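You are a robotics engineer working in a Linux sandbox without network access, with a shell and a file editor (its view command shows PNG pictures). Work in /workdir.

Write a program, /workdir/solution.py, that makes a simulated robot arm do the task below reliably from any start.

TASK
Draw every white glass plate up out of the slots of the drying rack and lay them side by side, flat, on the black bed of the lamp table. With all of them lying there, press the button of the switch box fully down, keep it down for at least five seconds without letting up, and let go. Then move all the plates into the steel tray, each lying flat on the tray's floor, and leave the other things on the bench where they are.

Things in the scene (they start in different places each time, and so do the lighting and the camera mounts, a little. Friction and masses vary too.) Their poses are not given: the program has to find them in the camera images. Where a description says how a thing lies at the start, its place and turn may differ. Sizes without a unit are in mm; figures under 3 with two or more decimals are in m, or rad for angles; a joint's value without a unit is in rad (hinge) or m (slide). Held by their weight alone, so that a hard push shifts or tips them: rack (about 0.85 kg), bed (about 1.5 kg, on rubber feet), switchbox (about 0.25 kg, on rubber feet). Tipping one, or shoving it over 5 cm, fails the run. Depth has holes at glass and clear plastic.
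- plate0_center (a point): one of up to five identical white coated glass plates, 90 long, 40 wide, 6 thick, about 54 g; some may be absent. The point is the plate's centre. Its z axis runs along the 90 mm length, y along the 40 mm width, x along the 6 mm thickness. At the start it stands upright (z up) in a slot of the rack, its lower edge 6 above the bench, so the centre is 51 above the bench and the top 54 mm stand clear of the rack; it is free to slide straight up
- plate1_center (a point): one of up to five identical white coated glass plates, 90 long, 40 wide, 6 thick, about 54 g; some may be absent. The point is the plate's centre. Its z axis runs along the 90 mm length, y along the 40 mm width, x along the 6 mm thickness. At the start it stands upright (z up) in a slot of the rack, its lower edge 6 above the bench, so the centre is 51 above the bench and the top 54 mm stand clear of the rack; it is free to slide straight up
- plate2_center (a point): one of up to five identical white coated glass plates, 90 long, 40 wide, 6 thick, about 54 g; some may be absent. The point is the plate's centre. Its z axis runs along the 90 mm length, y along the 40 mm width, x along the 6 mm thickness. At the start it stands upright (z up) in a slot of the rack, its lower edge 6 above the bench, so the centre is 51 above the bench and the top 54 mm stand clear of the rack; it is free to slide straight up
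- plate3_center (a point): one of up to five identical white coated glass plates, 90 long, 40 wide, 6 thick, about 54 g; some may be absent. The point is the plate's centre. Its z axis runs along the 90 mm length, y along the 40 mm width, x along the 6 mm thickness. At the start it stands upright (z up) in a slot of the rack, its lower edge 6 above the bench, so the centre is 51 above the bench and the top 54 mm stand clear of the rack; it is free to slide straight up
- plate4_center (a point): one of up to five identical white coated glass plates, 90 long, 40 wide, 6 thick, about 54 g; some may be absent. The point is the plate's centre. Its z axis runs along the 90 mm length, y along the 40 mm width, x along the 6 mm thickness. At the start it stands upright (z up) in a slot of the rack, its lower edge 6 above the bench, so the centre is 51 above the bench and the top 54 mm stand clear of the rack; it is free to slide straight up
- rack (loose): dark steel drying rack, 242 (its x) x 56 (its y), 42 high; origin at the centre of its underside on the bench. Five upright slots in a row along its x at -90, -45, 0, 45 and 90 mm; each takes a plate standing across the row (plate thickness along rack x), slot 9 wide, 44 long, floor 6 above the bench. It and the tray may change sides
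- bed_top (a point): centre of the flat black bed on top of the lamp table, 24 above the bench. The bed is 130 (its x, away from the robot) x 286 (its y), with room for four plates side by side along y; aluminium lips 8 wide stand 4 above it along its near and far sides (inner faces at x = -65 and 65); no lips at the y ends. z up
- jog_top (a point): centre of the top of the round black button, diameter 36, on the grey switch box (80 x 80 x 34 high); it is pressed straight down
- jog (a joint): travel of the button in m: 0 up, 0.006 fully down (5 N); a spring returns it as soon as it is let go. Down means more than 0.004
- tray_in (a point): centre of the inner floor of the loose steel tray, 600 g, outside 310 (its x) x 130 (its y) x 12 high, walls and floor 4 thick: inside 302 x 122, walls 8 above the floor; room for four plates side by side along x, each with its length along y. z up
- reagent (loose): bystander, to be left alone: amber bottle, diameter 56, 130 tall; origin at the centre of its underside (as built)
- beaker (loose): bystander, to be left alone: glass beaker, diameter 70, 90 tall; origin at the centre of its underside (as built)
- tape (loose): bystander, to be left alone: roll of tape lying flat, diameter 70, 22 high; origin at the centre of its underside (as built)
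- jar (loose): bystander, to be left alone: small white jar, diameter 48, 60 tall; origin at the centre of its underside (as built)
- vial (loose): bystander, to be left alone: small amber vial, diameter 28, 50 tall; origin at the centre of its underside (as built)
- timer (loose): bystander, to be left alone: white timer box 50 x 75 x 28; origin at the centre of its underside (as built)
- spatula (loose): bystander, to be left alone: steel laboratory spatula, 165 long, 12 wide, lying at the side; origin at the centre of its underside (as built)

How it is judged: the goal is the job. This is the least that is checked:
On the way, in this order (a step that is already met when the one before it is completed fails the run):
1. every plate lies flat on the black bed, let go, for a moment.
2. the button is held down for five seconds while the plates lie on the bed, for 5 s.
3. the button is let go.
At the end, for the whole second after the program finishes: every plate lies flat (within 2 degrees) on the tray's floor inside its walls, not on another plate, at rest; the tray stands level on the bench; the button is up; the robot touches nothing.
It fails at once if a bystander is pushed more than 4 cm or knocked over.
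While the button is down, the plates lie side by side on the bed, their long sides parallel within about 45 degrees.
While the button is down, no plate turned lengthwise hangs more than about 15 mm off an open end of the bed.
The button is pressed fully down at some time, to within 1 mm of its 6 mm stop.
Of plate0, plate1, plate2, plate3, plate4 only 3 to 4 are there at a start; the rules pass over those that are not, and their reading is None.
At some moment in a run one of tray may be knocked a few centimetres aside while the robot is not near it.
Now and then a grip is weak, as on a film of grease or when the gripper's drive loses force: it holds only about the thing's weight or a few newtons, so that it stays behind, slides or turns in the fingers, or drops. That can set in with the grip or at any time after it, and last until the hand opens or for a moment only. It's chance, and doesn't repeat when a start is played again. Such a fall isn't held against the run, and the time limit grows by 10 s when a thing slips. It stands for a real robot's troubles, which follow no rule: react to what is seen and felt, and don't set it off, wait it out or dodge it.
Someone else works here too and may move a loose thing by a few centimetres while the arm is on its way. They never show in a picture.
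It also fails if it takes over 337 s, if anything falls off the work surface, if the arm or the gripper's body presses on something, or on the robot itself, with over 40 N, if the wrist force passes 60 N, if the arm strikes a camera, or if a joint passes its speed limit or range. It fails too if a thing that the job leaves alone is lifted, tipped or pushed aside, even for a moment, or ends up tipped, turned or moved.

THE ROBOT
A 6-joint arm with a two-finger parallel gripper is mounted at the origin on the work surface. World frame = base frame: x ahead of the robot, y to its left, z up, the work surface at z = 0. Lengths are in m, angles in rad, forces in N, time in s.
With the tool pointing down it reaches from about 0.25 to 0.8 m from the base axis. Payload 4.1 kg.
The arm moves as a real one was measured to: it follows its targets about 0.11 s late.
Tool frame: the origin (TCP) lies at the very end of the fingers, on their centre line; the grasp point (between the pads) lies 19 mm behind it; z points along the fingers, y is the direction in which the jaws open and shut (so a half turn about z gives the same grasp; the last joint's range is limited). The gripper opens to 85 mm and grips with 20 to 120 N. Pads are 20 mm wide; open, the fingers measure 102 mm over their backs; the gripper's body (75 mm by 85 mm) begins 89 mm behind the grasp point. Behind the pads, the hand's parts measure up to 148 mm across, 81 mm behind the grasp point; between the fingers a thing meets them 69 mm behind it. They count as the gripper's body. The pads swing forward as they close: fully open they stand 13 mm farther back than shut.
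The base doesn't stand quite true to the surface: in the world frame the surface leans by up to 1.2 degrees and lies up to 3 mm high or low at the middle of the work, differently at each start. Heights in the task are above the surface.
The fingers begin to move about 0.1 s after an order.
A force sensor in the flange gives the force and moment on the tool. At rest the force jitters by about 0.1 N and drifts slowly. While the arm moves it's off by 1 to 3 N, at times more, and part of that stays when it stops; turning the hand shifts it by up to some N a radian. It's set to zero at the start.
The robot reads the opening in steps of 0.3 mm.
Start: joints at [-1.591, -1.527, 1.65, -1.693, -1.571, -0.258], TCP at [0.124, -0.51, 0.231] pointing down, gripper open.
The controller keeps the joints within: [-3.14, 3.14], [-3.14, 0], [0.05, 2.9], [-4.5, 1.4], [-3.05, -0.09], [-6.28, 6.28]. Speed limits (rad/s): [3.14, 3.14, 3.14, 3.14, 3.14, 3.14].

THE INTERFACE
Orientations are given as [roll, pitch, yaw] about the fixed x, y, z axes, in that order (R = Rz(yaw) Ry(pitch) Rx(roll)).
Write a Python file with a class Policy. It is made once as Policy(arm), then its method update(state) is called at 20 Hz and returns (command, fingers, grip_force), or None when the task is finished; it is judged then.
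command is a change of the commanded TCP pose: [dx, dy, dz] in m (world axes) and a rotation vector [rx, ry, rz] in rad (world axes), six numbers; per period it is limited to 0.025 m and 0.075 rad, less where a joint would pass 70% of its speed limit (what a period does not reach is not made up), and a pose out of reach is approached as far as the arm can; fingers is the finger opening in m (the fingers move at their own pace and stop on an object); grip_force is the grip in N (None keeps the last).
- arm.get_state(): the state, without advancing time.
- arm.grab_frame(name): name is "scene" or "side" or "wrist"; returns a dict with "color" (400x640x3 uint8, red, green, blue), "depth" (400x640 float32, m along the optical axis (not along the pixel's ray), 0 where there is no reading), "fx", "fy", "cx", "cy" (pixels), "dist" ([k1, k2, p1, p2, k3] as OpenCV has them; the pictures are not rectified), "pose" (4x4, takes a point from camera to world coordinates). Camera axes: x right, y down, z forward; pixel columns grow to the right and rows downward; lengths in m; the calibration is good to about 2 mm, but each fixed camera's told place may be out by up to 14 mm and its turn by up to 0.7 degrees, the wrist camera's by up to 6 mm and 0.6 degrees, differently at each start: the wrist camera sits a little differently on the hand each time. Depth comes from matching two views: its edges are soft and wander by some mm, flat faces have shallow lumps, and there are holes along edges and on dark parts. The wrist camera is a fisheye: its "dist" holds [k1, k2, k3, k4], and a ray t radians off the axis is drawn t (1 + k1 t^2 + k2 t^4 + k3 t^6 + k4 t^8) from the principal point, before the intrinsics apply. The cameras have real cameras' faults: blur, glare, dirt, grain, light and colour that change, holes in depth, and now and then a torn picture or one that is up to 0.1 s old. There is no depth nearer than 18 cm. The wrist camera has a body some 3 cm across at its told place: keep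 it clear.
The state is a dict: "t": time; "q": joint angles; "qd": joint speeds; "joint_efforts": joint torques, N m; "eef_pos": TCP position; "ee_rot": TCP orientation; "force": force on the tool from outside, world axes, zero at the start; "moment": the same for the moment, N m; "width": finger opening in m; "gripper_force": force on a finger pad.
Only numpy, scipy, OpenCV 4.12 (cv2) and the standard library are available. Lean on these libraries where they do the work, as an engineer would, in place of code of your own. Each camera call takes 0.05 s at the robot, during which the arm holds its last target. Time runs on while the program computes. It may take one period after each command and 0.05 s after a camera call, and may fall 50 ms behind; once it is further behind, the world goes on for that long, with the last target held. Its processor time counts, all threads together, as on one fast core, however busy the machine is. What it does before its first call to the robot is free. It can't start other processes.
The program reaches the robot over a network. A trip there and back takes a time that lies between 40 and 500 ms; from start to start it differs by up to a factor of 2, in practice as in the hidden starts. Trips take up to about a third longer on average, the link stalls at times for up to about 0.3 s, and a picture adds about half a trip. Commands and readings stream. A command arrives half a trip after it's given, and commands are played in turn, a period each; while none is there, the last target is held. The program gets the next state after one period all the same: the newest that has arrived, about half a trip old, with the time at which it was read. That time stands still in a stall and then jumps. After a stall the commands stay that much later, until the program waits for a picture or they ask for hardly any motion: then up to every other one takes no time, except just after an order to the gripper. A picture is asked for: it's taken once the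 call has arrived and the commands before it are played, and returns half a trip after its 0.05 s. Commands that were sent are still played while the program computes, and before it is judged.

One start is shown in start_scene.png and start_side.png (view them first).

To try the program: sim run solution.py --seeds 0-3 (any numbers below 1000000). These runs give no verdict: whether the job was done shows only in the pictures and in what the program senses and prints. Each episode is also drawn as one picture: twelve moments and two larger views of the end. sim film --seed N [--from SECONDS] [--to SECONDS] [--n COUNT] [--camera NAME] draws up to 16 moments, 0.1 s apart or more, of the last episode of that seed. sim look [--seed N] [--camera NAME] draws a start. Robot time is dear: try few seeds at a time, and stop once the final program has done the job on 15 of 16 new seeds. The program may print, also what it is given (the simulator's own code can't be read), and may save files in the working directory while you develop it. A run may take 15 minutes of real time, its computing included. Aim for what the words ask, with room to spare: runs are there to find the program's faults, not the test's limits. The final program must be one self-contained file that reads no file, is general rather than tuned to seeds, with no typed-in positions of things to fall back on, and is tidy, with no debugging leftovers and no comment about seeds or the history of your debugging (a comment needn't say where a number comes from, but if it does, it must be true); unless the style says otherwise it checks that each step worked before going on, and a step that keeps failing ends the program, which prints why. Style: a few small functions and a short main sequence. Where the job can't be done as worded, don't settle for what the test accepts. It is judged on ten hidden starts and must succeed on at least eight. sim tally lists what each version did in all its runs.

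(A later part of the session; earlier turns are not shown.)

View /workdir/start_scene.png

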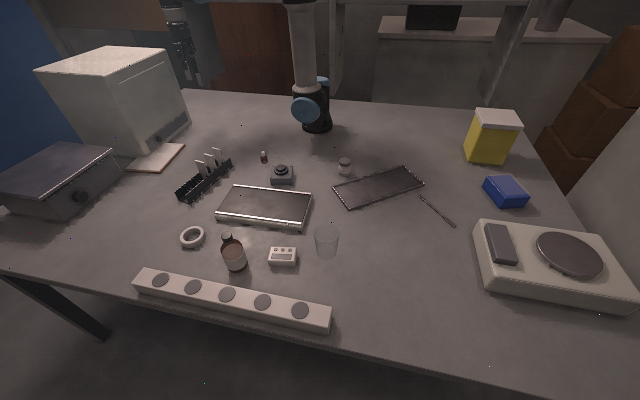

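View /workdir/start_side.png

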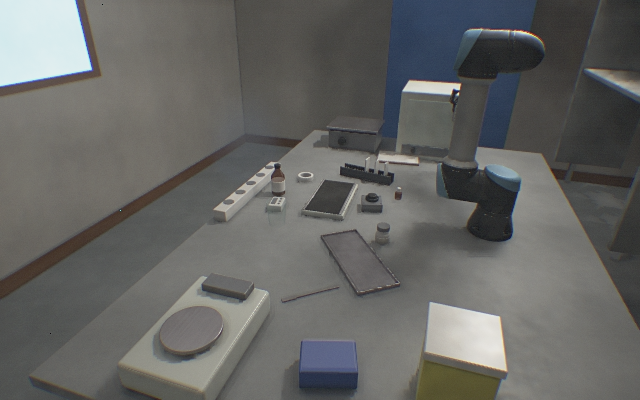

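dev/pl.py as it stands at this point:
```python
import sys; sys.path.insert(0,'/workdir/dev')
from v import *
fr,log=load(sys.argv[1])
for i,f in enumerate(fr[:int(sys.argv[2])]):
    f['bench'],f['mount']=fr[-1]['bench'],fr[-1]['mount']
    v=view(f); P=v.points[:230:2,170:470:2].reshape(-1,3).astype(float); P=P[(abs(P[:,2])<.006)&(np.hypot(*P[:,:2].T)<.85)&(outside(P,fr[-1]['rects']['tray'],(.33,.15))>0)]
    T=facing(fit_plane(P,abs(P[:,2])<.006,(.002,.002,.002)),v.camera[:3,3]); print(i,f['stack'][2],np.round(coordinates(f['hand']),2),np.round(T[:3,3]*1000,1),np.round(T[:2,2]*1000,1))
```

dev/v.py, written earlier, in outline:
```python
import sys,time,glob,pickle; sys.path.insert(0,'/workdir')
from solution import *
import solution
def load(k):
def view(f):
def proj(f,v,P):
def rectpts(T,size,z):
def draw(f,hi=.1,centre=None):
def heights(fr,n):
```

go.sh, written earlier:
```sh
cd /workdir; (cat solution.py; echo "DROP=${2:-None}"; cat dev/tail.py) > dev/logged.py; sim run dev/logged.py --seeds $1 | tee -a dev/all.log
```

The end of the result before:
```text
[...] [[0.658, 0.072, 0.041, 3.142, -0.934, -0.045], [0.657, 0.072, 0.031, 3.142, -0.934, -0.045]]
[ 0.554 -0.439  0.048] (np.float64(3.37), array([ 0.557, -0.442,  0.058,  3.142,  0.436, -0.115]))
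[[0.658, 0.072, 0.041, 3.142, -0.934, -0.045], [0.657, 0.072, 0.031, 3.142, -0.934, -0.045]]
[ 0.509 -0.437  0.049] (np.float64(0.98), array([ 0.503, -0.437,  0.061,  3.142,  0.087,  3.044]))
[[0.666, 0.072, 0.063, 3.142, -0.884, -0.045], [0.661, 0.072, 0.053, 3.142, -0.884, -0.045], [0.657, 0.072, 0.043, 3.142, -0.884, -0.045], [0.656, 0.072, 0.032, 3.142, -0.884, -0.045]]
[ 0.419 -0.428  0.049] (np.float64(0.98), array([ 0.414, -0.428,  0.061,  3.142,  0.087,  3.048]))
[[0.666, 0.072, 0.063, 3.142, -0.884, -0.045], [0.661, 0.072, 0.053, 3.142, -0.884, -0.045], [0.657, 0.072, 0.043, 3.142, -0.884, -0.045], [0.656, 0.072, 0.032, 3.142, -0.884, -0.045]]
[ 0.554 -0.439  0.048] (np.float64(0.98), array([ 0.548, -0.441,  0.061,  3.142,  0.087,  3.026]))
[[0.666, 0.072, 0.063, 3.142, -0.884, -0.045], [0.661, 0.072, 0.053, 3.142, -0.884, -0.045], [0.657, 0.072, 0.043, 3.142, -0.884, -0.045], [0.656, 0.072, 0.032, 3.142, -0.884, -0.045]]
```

```bash
cd /workdir; bash dev/go.sh 13,17,18,19 "None;SLANTS=(65,85)" | grep -v push
```

```text
seed 13: ran (150.37 s, 2.56 s of it while the program computed)
  peaks (forces smoothed over 0.04 s; joint_speed as a share of its limit): {'wrist_N': 21.13, 'joint_speed': 0.54}; upsets: ['bed was moved 32 mm at 11.2 s', 'tray knocked at 56.9 s']
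  printed:
      0.0-  9.4 f3 survey {'bed': [0.642, 0.113, 1.47], 'tray': [0.492, 0.413, 1.4], 'box': [0.447, -0.032, 2.31], 'rack': [0.462, -0.212, 0.35]}
      9.4- 17.2 f4 touch_bed [-2.7 -1.   4.1]
     17.2- 19.5 f5 inspect ['rack'][ 0.462 -0.203  0.35 ] (461 -201 48.6 nz0.013) (420 -220 49.3 nz0.011) (378 -235 48.5 nz0.004)
     20.8- 20.8 f6 drag_clear 
    At 21 s no plate had room for the fingers; trying again.
     19.5- 20.8 f6 pick FAILED
     20.8- 22.1 f7 inspect ['rack'][ 0.462 -0.206  0.35 ] (462 -204 49.5 nz0.013) (378 -234 49.0 nz0.011) (420 -220 48.9 nz0.006)
     22.1- 28.0 f8 pick ok [ 0.38 -0.24  0.06  3.14  0.44 -2.79] w37.5
    in hand [   4.  -16. 1000.    0.    1.   -1.]
    lay 2 [ 0.2 -0.  -0.8]
     28.0- 41.0 f9 lay 
     41.0- 43.4 f10 inspect ['bed'][0.623 0.09  1.46 ] (637 192 27.1 nz1.000)
     43.4- 45.2 f11 inspect ['rack'][ 0.46  -0.207  0.35 ] (423 -225 48.9 nz0.039) (463 -206 49.8 nz0.004)
     45.2- 51.0 f12 pick ok [ 0.47 -0.2   0.06  3.14  0.09  0.34] w38.3
    in hand [  -3.   12. 1000.   -1.    0.    0.]
    lay 4 [ 4.3 -0.5 21.4]
     51.0- 63.0 f13 lay 
     63.0- 65.5 f14 inspect ['bed'][0.623 0.09  1.459] (629 124 27.2 nz1.000) (638 191 27.0 nz1.000)
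     65.5- 67.3 f15 inspect ['rack'][ 0.469 -0.204  0.35 ] (421 -221 49.7 nz-0.005)
     67.3- 73.0 f16 pick ok [ 0.42 -0.22  0.06  3.14  0.79  0.36] w37.0
    in hand [  -1.    2. 1000.   -0.    0.   -1.]
    lay 1 [-0.   0.  -0.7]
     73.0- 80.3 f17 lay 
     80.3- 82.8 f18 inspect ['bed'][0.623 0.09  1.459] (618 57 27.3 nz1.000) (629 124 27.2 nz1.000) (637 191 27.1 nz1.000)
     82.8- 86.6 f19 inspect ['rack'][ 0.455 -0.207  0.35 ] 
    button True 0.04889633081973273
     86.6-101.7 f20 hold_button 
    101.7-103.3 f21 inspect ['bed'][0.623 0.09  1.461] (630 125 27.4 nz1.000) (619 59 27.6 nz1.000) (638 192 27.1 nz1.000)
    103.3-109.0 f22 pick ok [0.63 0.13 0.02 3.14 0.   3.01] w37.3
    in hand [   4.   -5. 1000.   -1.   -0.   -1.]
    111.7-113.3 f24 inspect ['tray'][0.505 0.374 1.432] 
    in hand [  -1.   -1. 1000.    0.    0.   -0.]
    lay 1 [ 0.   0.  -0.4]
    109.0-118.7 f25 lay 
    118.7-120.0 f26 inspect ['tray'][0.505 0.374 1.433] (520 474 7.0 nz1.000)
    120.0-121.9 f27 inspect ['bed'][0.623 0.09  1.459] (619 58 27.6 nz1.000) (638 192 27.1 nz1.000)
    121.9-127.5 f28 pick ok [0.64 0.19 0.02 3.14 0.   3.  ] w37.3
    in hand [   3.   -5. 1000.   -0.    0.   -1.]
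    lay 1 [-0.   0.  -0.7]
    127.5-133.1 f29 lay 
    133.1-134.4 f30 inspect ['tray'][0.505 0.374 1.434] (510 407 7.0 nz1.000) (520 474 7.0 nz1.000)
    134.4-136.2 f31 inspect ['bed'][0.623 0.089 1.459] (619 59 27.6 nz1.000)
    136.2-141.8 f32 pick ok [0.62 0.06 0.02 3.14 0.   3.  ] w37.3
    in hand [   3.   -4. 1000.   -0.    0.   -1.]
    lay 1 [ 0.   0.  -0.6]
    141.8-147.6 f33 lay 
    147.6-148.9 f34 inspect ['tray'][0.505 0.374 1.434] (510 407 6.9 nz1.000) (502 341 7.4 nz1.000) (520 474 6.9 nz1.000)
    Done: 3 plates lie in the tray.
    /workdir/data/run_990175033.pkl real 325
seed 17: ran (194.45 s, 2.98 s of it while the program computed)
  peaks (forces smoothed over 0.04 s; joint_speed as a share of its limit): {'wrist_N': 19.34, 'joint_speed': 0.57}; upsets: ['tray knocked at 21.6 s']
  printed:
      0.0-  9.2 f3 survey {'bed': [0.631, -0.112, 1.61], 'tray': [0.391, -0.337, 2.73], 'box': [0.426, -0.092, 2.87], 'rack': [0.486, 0.208, 3.01]}
      9.2- 16.6 f4 touch_bed [1.  3.2 3.9]
     16.6- 20.7 f5 inspect ['rack'][0.483 0.207 3.01 ] (529 201 51.1 nz0.003) (439 212 51.4 nz0.010) (395 219 51.1 nz0.008)
     20.7- 26.3 f6 pick ok [0.53 0.2  0.06 3.14 0.44 3.  ] w37.3
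    in hand [  -0.   -0. 1000.    2.    0.   -0.]
    lay 2 [ 0.2  0.  -1.6]
     26.3- 37.7 f7 lay 
     37.7- 40.0 f8 inspect ['bed'][ 0.628 -0.11   1.604] (633 -211 27.5 nz1.000)
     40.0- 44.1 f9 inspect ['rack'][0.485 0.207 3.01 ] (574 194 50.4 nz-0.005) (439 212 51.5 nz0.011) (395 219 51.0 nz0.007)
     44.1- 49.6 f10 pick ok [0.39 0.22 0.06 3.14 0.09 3.01] w38.3
    in hand [   1.   17. 1000.    3.    0.   -0.]
    lay 4 [ 4.1  0.1 20.5]
     49.6- 63.5 f11 lay 
     63.5- 65.8 f12 inspect ['bed'][ 0.628 -0.11   1.605] (631 -143 27.4 nz1.000) (632 -211 27.6 nz1.000)
     65.8- 70.0 f13 inspect ['rack'][0.487 0.206 3.01 ] (574 193 50.0 nz0.013) (439 211 51.4 nz0.003)
     70.0- 75.5 f14 pick ok [0.44 0.21 0.06 3.14 0.79 3.  ] w36.8
    in hand [  -6.    7. 1000.   -2.    0.   -1.]
    lay 1 [ 0.   0.  -0.9]
     75.5- 83.8 f15 lay 
     83.8- 86.2 f16 inspect ['bed'][ 0.628 -0.11   1.605] (623 -76 27.5 nz1.000) (631 -143 27.4 nz1.000) (633 -211 27.5 nz1.000)
     86.2- 90.3 f17 inspect ['rack'][0.49  0.206 3.01 ] (574 193 51.0 nz0.005)
     90.3- 95.7 f18 pick ok [0.57 0.19 0.06 3.14 0.79 3.  ] w36.8
    in hand [  -6.    2. 1000.   -3.    0.   -1.]
    lay 1 [ 0.   0.  -0.8]
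     95.7-104.0 f19 lay 
    104.0-106.4 f20 inspect ['bed'][ 0.628 -0.11   1.604] (623 -76 27.6 nz1.000) (631 -144 27.5 nz1.000) (620 -8 27.4 nz1.000) (633 -211 27.5 nz1.000)
    106.4-110.6 f21 inspect ['rack'][0.489 0.205 3.01 ] 
    button True 0.04908997171474715
    110.6-125.2 f22 hold_button 
    125.2-126.8 f23 inspect ['bed'][ 0.628 -0.109  1.604] (632 -142 27.9 nz1.000) (623 -75 27.9 nz1.000) (633 -210 28.3 nz1.000) (621 -7 27.6 nz1.000)
    126.8-132.4 f24 pick ok [ 0.62 -0.07  0.02  3.14  0.   -3.13] w37.3
    in hand [   2.   -3. 1000.   -1.   -0.   -0.]
    139.7-141.1 f26 inspect ['tray'][ 0.36  -0.374  2.739] 
    in hand [  -1.   -1. 1000.   -0.    0.   -0.]
    lay 1 [ 0.   0.  -0.9]
    132.4-146.2 f27 lay 
    146.2-147.5 f28 inspect ['tray'][ 0.36  -0.374  2.739] (267 -334 6.5 nz1.000)
    147.5-149.7 f29 inspect ['bed'][ 0.628 -0.109  1.604] (631 -143 28.0 nz1.000) (633 -211 28.4 nz1.000) (621 -8 27.7 nz1.000)
    149.7-155.2 f30 pick ok [ 0.62 -0.01  0.02  3.14  0.   -3.13] w37.3
    in hand [   2.   -4. 1000.   -1.   -0.   -0.]
    lay 1 [ 0.   0.  -0.9]
    155.2-161.9 f31 lay 
    161.9-163.1 f32 inspect ['tray'][ 0.36  -0.374  2.739] (329 -361 6.3 nz1.000) (267 -334 6.5 nz1.000)
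    163.1-165.3 f33 inspect ['bed'][ 0.628 -0.109  1.604] (631 -142 28.0 nz1.000) (633 -210 28.3 nz1.000)
    165.3-170.7 f34 pick ok [ 0.63 -0.14  0.02  3.14  0.   -3.12] w37.3
    in hand [   4.   -3. 1000.   -1.   -0.   -0.]
    lay 1 [ 0.   0.  -0.8]
    170.7-176.8 f35 lay 
    176.8-178.1 f36 inspect ['tray'][ 0.36  -0.374  2.737] (391 -387 6.2 nz1.000) (328 -361 6.3 nz1.000) (267 -334 6.5 nz1.000)
    178.1-180.3 f37 inspect ['bed'][ 0.628 -0.109  1.606] (633 -211 28.3 nz1.000)
    180.3-185.7 f38 pick ok [ 0.63 -0.21  0.02  3.14  0.    3.14] w37.3
    in hand [   0.   -4. 1000.   -1.   -0.   -0.]
    lay 1 [-0.   0.  -0.7]
    185.7-191.8 f39 lay 
    191.8-193.1 f40 inspect ['tray'][ 0.36  -0.375  2.738] (390 -388 6.3 nz1.000) (328 -361 6.4 nz1.000) (266 -334 6.5 nz1.000) (453 -414 6.2 nz1.000)
    Done: 4 plates lie in the tray.
    /workdir/data/run_1072823419.pkl real 408
seed 18: ran (177.64 s, 4.08 s of it while the program computed)
  peaks (forces smoothed over 0.04 s; joint_speed as a share of its limit): {'wrist_N': 17.5, 'joint_speed': 0.52}; upsets: ['bed was moved 35 mm at 12.4 s', 'tray knocked at 22.4 s']
  printed:
      0.0-  9.7 f3 survey {'bed': [0.629, -0.046, 1.54], 'tray': [0.454, 0.459, 0.98], 'box': [0.514, 0.174, 1.54], 'rack': [0.464, -0.436, 3.01]}
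      9.7- 17.3 f4 touch_bed [-1.1 -3.5  0.7]
     17.3- 22.0 f5 inspect ['rack'][ 0.46  -0.431  3.07 ] (509 -437 49.5 nz0.016) (419 -428 48.8 nz0.004) (553 -440 47.3 nz0.019)
     22.0- 28.0 f6 pick ok [ 0.42 -0.43  0.06  3.14  0.44  3.03] w37.3
    in hand [   2.   -4. 1000.  -10.    0.   -1.]
    lay 2 [ 0.2 -0.  -1.4]
     28.0- 40.9 f7 lay 
     40.9- 43.6 f8 inspect ['bed'][ 0.659 -0.03   1.525] (654 73 28.0 nz1.000)
     43.6- 48.4 f9 inspect ['rack'][ 0.461 -0.43   3.07 ] (509 -436 48.7 nz0.017) (554 -439 47.4 nz0.016)
     48.4- 55.7 f11 pick ok [ 0.5  -0.44  0.06  3.14  0.09  3.03] w38.3
    lay 4 [ 4.4 -0.2 21.6]
     55.7- 70.4 f12 lay 
     70.4- 72.9 f13 inspect ['bed'][ 0.659 -0.03   1.526] (662 4 28.3 nz1.000) (654 73 28.0 nz1.000)
     72.9- 77.8 f14 inspect ['rack'][ 0.463 -0.434  3.01 ] (554 -442 47.8 nz-0.007)
     77.8- 83.7 f15 pick ok [ 0.55 -0.44  0.06  3.14  0.79  3.04] w36.5
    in hand [ -11.    6. 1000.   -1.    1.   -1.]
    lay 1 [-0.  -0.   0.2]
     83.7- 92.7 f16 lay 
     92.7- 95.1 f17 inspect ['bed'][ 0.659 -0.03   1.526] (658 -63 28.3 nz1.000) (662 4 28.2 nz1.000) (654 73 28.1 nz1.000)
     95.1- 99.7 f18 inspect ['rack'][ 0.464 -0.435  3.01 ] 
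    button True 0.049630455095719075
     99.7-116.2 f19 hold_button 
    116.2-120.5 f20 inspect ['bed'][ 0.659 -0.03   1.528] (657 -63 28.3 nz1.000) (662 4 28.1 nz1.000) (655 73 28.0 nz1.000)
    120.5-126.4 f21 pick ok [ 0.66  0.    0.03  3.14  0.   -0.05] w37.3
    in hand [   1.   -1. 1000.    0.   -0.   -0.]
    129.9-131.5 f23 inspect ['tray'][0.516 0.462 1.031] 
    in hand [  -1.    1. 1000.   -0.    0.   -0.]
    lay 3 [ 0.8 -0.5  9. ]
    126.4-141.5 f24 lay 
    141.5-142.9 f25 inspect ['tray'][0.514 0.458 1.025] (570 546 8.7 nz1.000)
    142.9-145.7 f26 inspect ['bed'][ 0.659 -0.03   1.527] (657 -63 28.3 nz1.000) (654 73 27.9 nz1.000)
    145.7-151.5 f27 pick ok [ 0.65  0.07  0.03  3.14  0.   -0.07] w37.3
    in hand [  -2.   -1. 1000.    0.    0.   -0.]
    lay 1 [0.  0.  2.1]
    151.5-158.0 f28 lay 
    158.0-159.4 f29 inspect ['tray'][0.516 0.462 1.02 ] (533 484 8.6 nz1.000) (570 546 8.9 nz1.000)
    159.4-162.3 f30 inspect ['bed'][ 0.659 -0.03   1.527] (657 -63 28.3 nz1.000)
    162.3-168.2 f31 pick ok [ 0.66 -0.06  0.02  3.14  0.   -0.07] w37.3
    in hand [   3.   -0. 1000.    0.   -0.   -0.]
    lay 1 [0. 0. 2.]
    168.2-174.8 f32 lay 
    174.8-176.1 f33 inspect ['tray'][0.514 0.457 1.014] (497 429 8.8 nz1.000) (533 484 8.6 nz1.000) (569 547 8.9 nz1.000)
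    Done: 3 plates lie in the tray.
    /workdir/data/run_1024719895.pkl real 360
seed 19: ran (174.02 s, 3.33 s of it while the program computed)
  peaks (forces smoothed over 0.04 s; joint_speed as a share of its limit): {'wrist_N': 21.8, 'joint_speed': 0.58}; upsets: ['tray knocked at 8.7 s']
  printed:
      0.0-  9.3 f3 survey {'bed': [0.624, -0.003, 1.61], 'tray': [0.389, 0.467, 0.21], 'box': [0.439, -0.043, 1.54], 'rack': [0.494, -0.328, 3.08]}
      9.3- 17.1 f4 touch_bed [ 2.3 -2.   0.3]
     17.1- 21.7 f5 inspect ['rack'][ 0.495 -0.325  3.02 ] (585 -336 47.2 nz-0.010) (495 -325 48.1 nz0.017) (451 -318 48.7 nz0.010)
     21.7- 27.2 f6 pick ok [ 0.45 -0.32  0.06  3.14  0.44  3.02] w37.3
    in hand [   0.   -9. 1000.   -8.   -3.   -1.]
    lay 2 [ 0.2  0.  -1. ]
     27.2- 39.3 f7 lay 
     39.3- 42.2 f8 inspect ['bed'][ 0.621 -0.001  1.609] (612 97 27.1 nz1.000)
     42.2- 46.7 f9 inspect ['rack'][ 0.495 -0.324  3.02 ] (585 -335 46.3 nz-0.003) (495 -325 48.9 nz0.010)
     46.7- 52.4 f10 pick ok [ 0.49 -0.32  0.06  3.14  0.09  3.02] w38.3
    lay 4 [ 4.4  0.2 21.6]
     52.4- 66.4 f11 lay 
     66.4- 69.0 f12 inspect ['bed'][ 0.621 -0.001  1.61 ] (621 33 27.3 nz1.000) (612 97 27.3 nz1.000)
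    At 70 s the plate was not seen again from close by; trying again.
     69.0- 70.4 f13 pick FAILED
     70.4- 71.7 f14 inspect ['bed'][ 0.621 -0.001  1.61 ] (621 34 27.2 nz1.000) (612 97 27.1 nz1.000)
    At 73 s the plate was not seen again from close by; trying again.
     71.7- 73.0 f15 pick FAILED
     73.0- 74.3 f16 inspect ['bed'][ 0.621 -0.001  1.61 ] (621 33 27.4 nz1.000) (611 97 27.2 nz1.000)
     74.3- 78.7 f17 inspect ['rack'][ 0.49  -0.323  3.02 ] (585 -335 46.7 nz-0.003)
     78.7- 84.3 f18 pick ok [ 0.58 -0.34  0.06  3.14  0.79  3.02] w36.8
    in hand [ -24.    2. 1000.  -20.   -0.    0.]
    lay 1 [-0.  -0.  -1.2]
     84.3- 93.1 f19 lay 
     93.1- 95.7 f20 inspect ['bed'][ 0.621 -0.001  1.61 ] (621 -34 27.3 nz1.000) (621 34 27.2 nz1.000) (612 97 27.2 nz1.000)
     95.7-100.2 f21 inspect ['rack'][ 0.5   -0.326  3.02 ] 
    button True 0.049053400007825945
    100.2-115.0 f22 hold_button 
    115.0-116.7 f23 inspect ['bed'][ 0.621 -0.001  1.61 ] (620 34 27.6 nz1.000) (620 -33 27.7 nz1.000) (612 98 27.2 nz1.000)
    116.7-122.3 f24 pick ok [ 0.62  0.03  0.02  3.14  0.   -3.1 ] w37.3
    in hand [   2.   -5. 1000.   -1.    0.   -1.]
    125.6-127.3 f26 inspect ['tray'][0.429 0.494 0.217] 
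    in hand [   1.   -5. 1000.    0.   -0.   -0.]
    lay 1 [ 0.   0.  -0.2]
    122.3-132.3 f27 lay 
    132.3-133.7 f28 inspect ['tray'][0.429 0.494 0.216] (330 471 7.1 nz1.000)
    133.7-136.2 f29 inspect ['bed'][ 0.621 -0.001  1.609] (621 -34 27.6 nz1.000) (612 97 27.3 nz1.000)
    At 142 s the plate slipped while it was lifted; trying again.
    136.2-142.0 f30 pick FAILED
    142.0-143.2 f31 inspect ['bed'][ 0.621 -0.001  1.608] (622 -33 27.8 nz1.000) (612 98 27.3 nz1.000)
    143.2-148.9 f32 pick ok [ 0.62 -0.03  0.02  3.14  0.   -3.14] w37.3
    in hand [   2.   -7. 1000.   -1.   -0.   -1.]
    lay 1 [-0.   0.  -0.2]
    148.9-155.5 f33 lay 
    155.5-156.8 f34 inspect ['tray'][0.429 0.494 0.217] (397 487 7.1 nz1.000) (331 470 7.2 nz1.000)
    156.8-159.2 f35 inspect ['bed'][ 0.621 -0.001  1.611] (612 98 27.2 nz1.000)
    159.2-164.8 f36 pick ok [ 0.61  0.1   0.02  3.14  0.   -2.96] w37.3
    in hand [   1.   -6. 1000.   -1.    0.   -1.]
    lay 1 [ 0.  0. -0.]
    164.8-171.2 f37 lay 
    171.2-172.5 f38 inspect ['tray'][0.429 0.494 0.217] (397 487 7.1 nz1.000) (463 501 7.1 nz1.000) (330 471 7.0 nz1.000)
    Done: 3 plates lie in the tray.
    /workdir/data/run_1064703184.pkl real 400
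seed 13 drawn, picture: /workdir/pics/film_30_13.png
seed 17 drawn, picture: /workdir/pics/film_30_17.png
seed 18 drawn, picture: /workdir/pics/film_30_18.png
seed 19 drawn, picture: /workdir/pics/film_30_19.png
4 run
```

View /workdir/pics/film_30_18.png

```bash
cd /workdir; export OMP_NUM_THREADS=1; python3 dev/v.py 9895 2,23,33 .016; python3 dev/pl.py 9895 34 | tail -14; python3 - <<'E'
import sys; sys.path.insert(0,'/workdir/dev')
from v import *
for k,a,b in(('3184',82,93),('3184',25,35),('9895',26,36)):
    fr,log=load(k); m=log[(log[:,0]>a)&(log[:,0]<b)&(log[:,15]==0)&(log[:,7]<.041)]; w=m[m[:,8]<20]; print(k,[(round(r[0],2),round(r[8],1)) for r in w][:14])
E
```

View /workdir/pics/v.png

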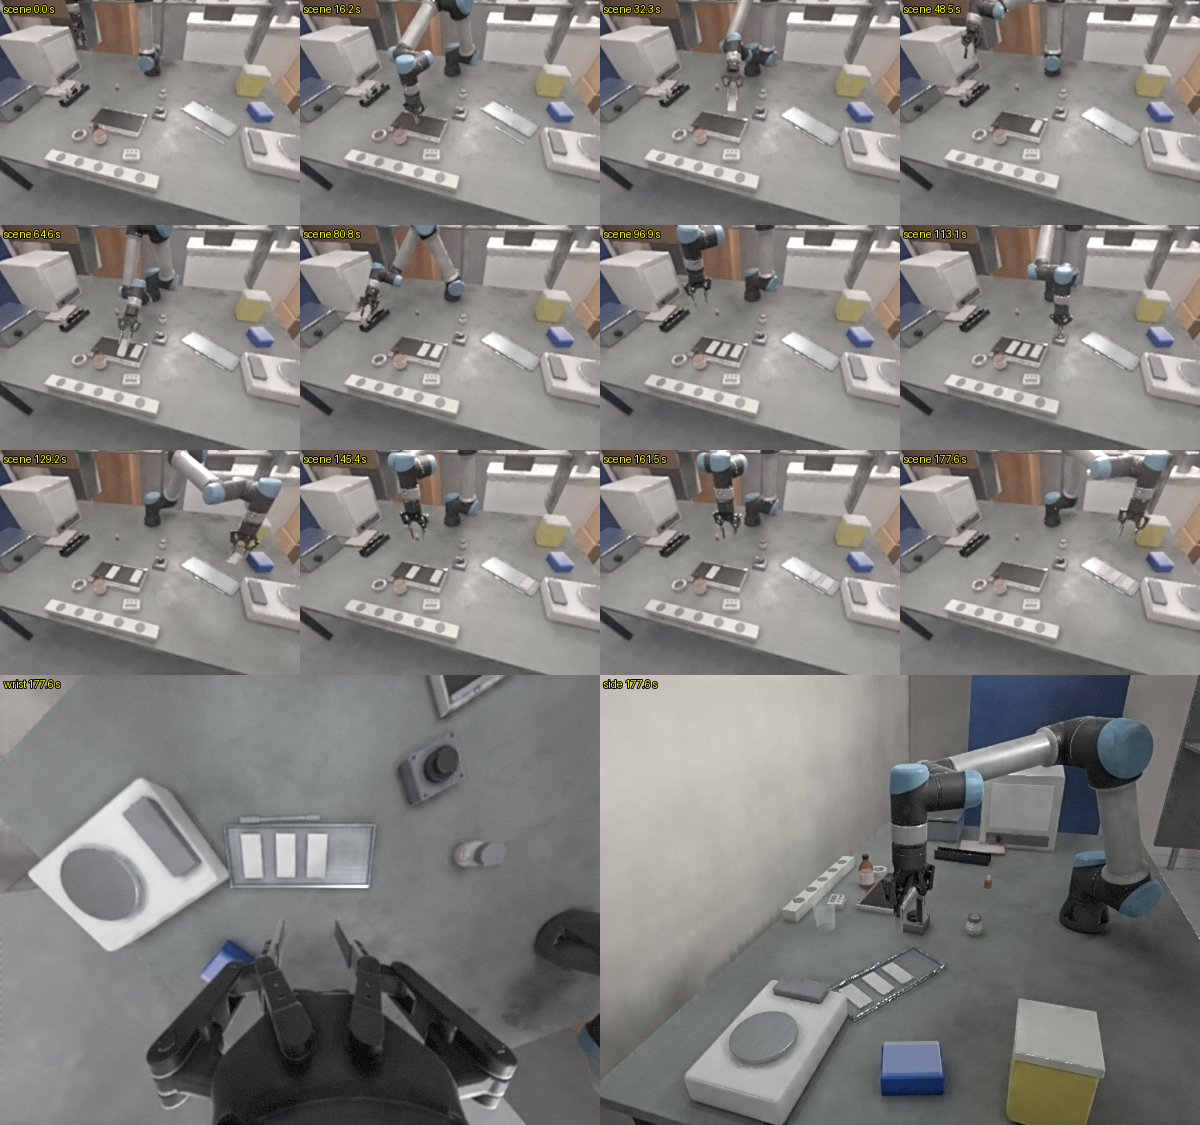

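```text
2 ['update', 'main', 'g', 'survey'] [0.441 0.19  0.351 3.142 0.    0.   ]
23 ['lay', 'g', 'inspect', 'observe'] [ 0.445  0.497  0.191  3.142  0.    -0.581]
   plate [445.262 496.927 194.538] [0.002 0.    1.   ]
33 ['move_plates', 'g', 'inspect', 'observe'] [ 0.442  0.492  0.191  3.142  0.    -0.562]
   plate [496.669 428.56    8.854] [-0.008  0.007  1.   ]
   plate [532.697 484.045   8.641] [-0.006 -0.002  1.   ]
   plate [569.466 546.768   8.948] [-0.001  0.01   1.   ]
20 inspect [ 0.58 -0.04  0.19  3.14  0.   -0.05] [669.1 -35.2   0.7] [-0.4  0.7]
21 aim [ 0.64  0.01  0.1   3.14  0.   -0.05] [764.3  47.4   1.3] [-0.7  0.9]
22 lay [ 0.49  0.56  0.08  3.14  0.   -0.59] [586.3 455.1   2.7] [-5.   1.7]
23 inspect [ 0.45  0.5   0.19  3.14  0.   -0.58] [526.3 394.4   1.9] [-4.9  1.6]
24 lay [ 0.58  0.54  0.11  3.14  0.4  -0.55] [649.2 445.9   2.3] [-0.9  2.5]
25 inspect [ 0.44  0.49  0.19  3.14  0.   -0.55] [509.1 413.9   1.7] [-5.   1.9]
26 inspect [ 0.58 -0.04  0.19  3.14  0.   -0.04] [670.4 -36.    0.7] [-0.4  0.4]
27 aim [ 0.63  0.07  0.1   3.14 -0.   -0.07] [740.7 113.    1.4] [-1.2  1.2]
28 lay [ 0.51  0.5   0.08  3.14  0.   -0.55] [628.  402.9   2.7] [-4.   0.9]
29 inspect [ 0.44  0.49  0.19  3.14  0.   -0.56] [510.1 412.    1.8] [-4.7  1.9]
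30 inspect [ 0.58 -0.04  0.19  3.14  0.   -0.04] [669.  -35.2   0.7] [-0.6  0.6]
31 aim [ 0.63 -0.06  0.1   3.14  0.   -0.08] [764.9 -76.8   1.2] [-0.6  0.7]
32 lay [ 0.48  0.45  0.08  3.14  0.   -0.55] [603.1 366.9   2.5] [-4.4  1.6]
33 inspect [ 0.44  0.49  0.19  3.14  0.   -0.56] [509.6 412.    1.8] [-4.8  1.7]
3184 [(np.float64(82.62), np.float64(13.2)), (np.float64(82.92), np.float64(4.1)), (np.float64(82.97), np.float64(4.1)), (np.float64(83.02), np.float64(5.0)), (np.float64(83.07), np.float64(5.5)), (np.float64(83.12), np.float64(5.7)), (np.float64(83.17), np.float64(5.8)), (np.float64(83.22), np.float64(6.0)), (np.float64(83.27), np.float64(6.2)), (np.float64(83.32), np.float64(6.4)), (np.float64(83.37), np.float64(6.7))]
3184 [(np.float64(25.52), np.float64(16.4))]
9895 []
```

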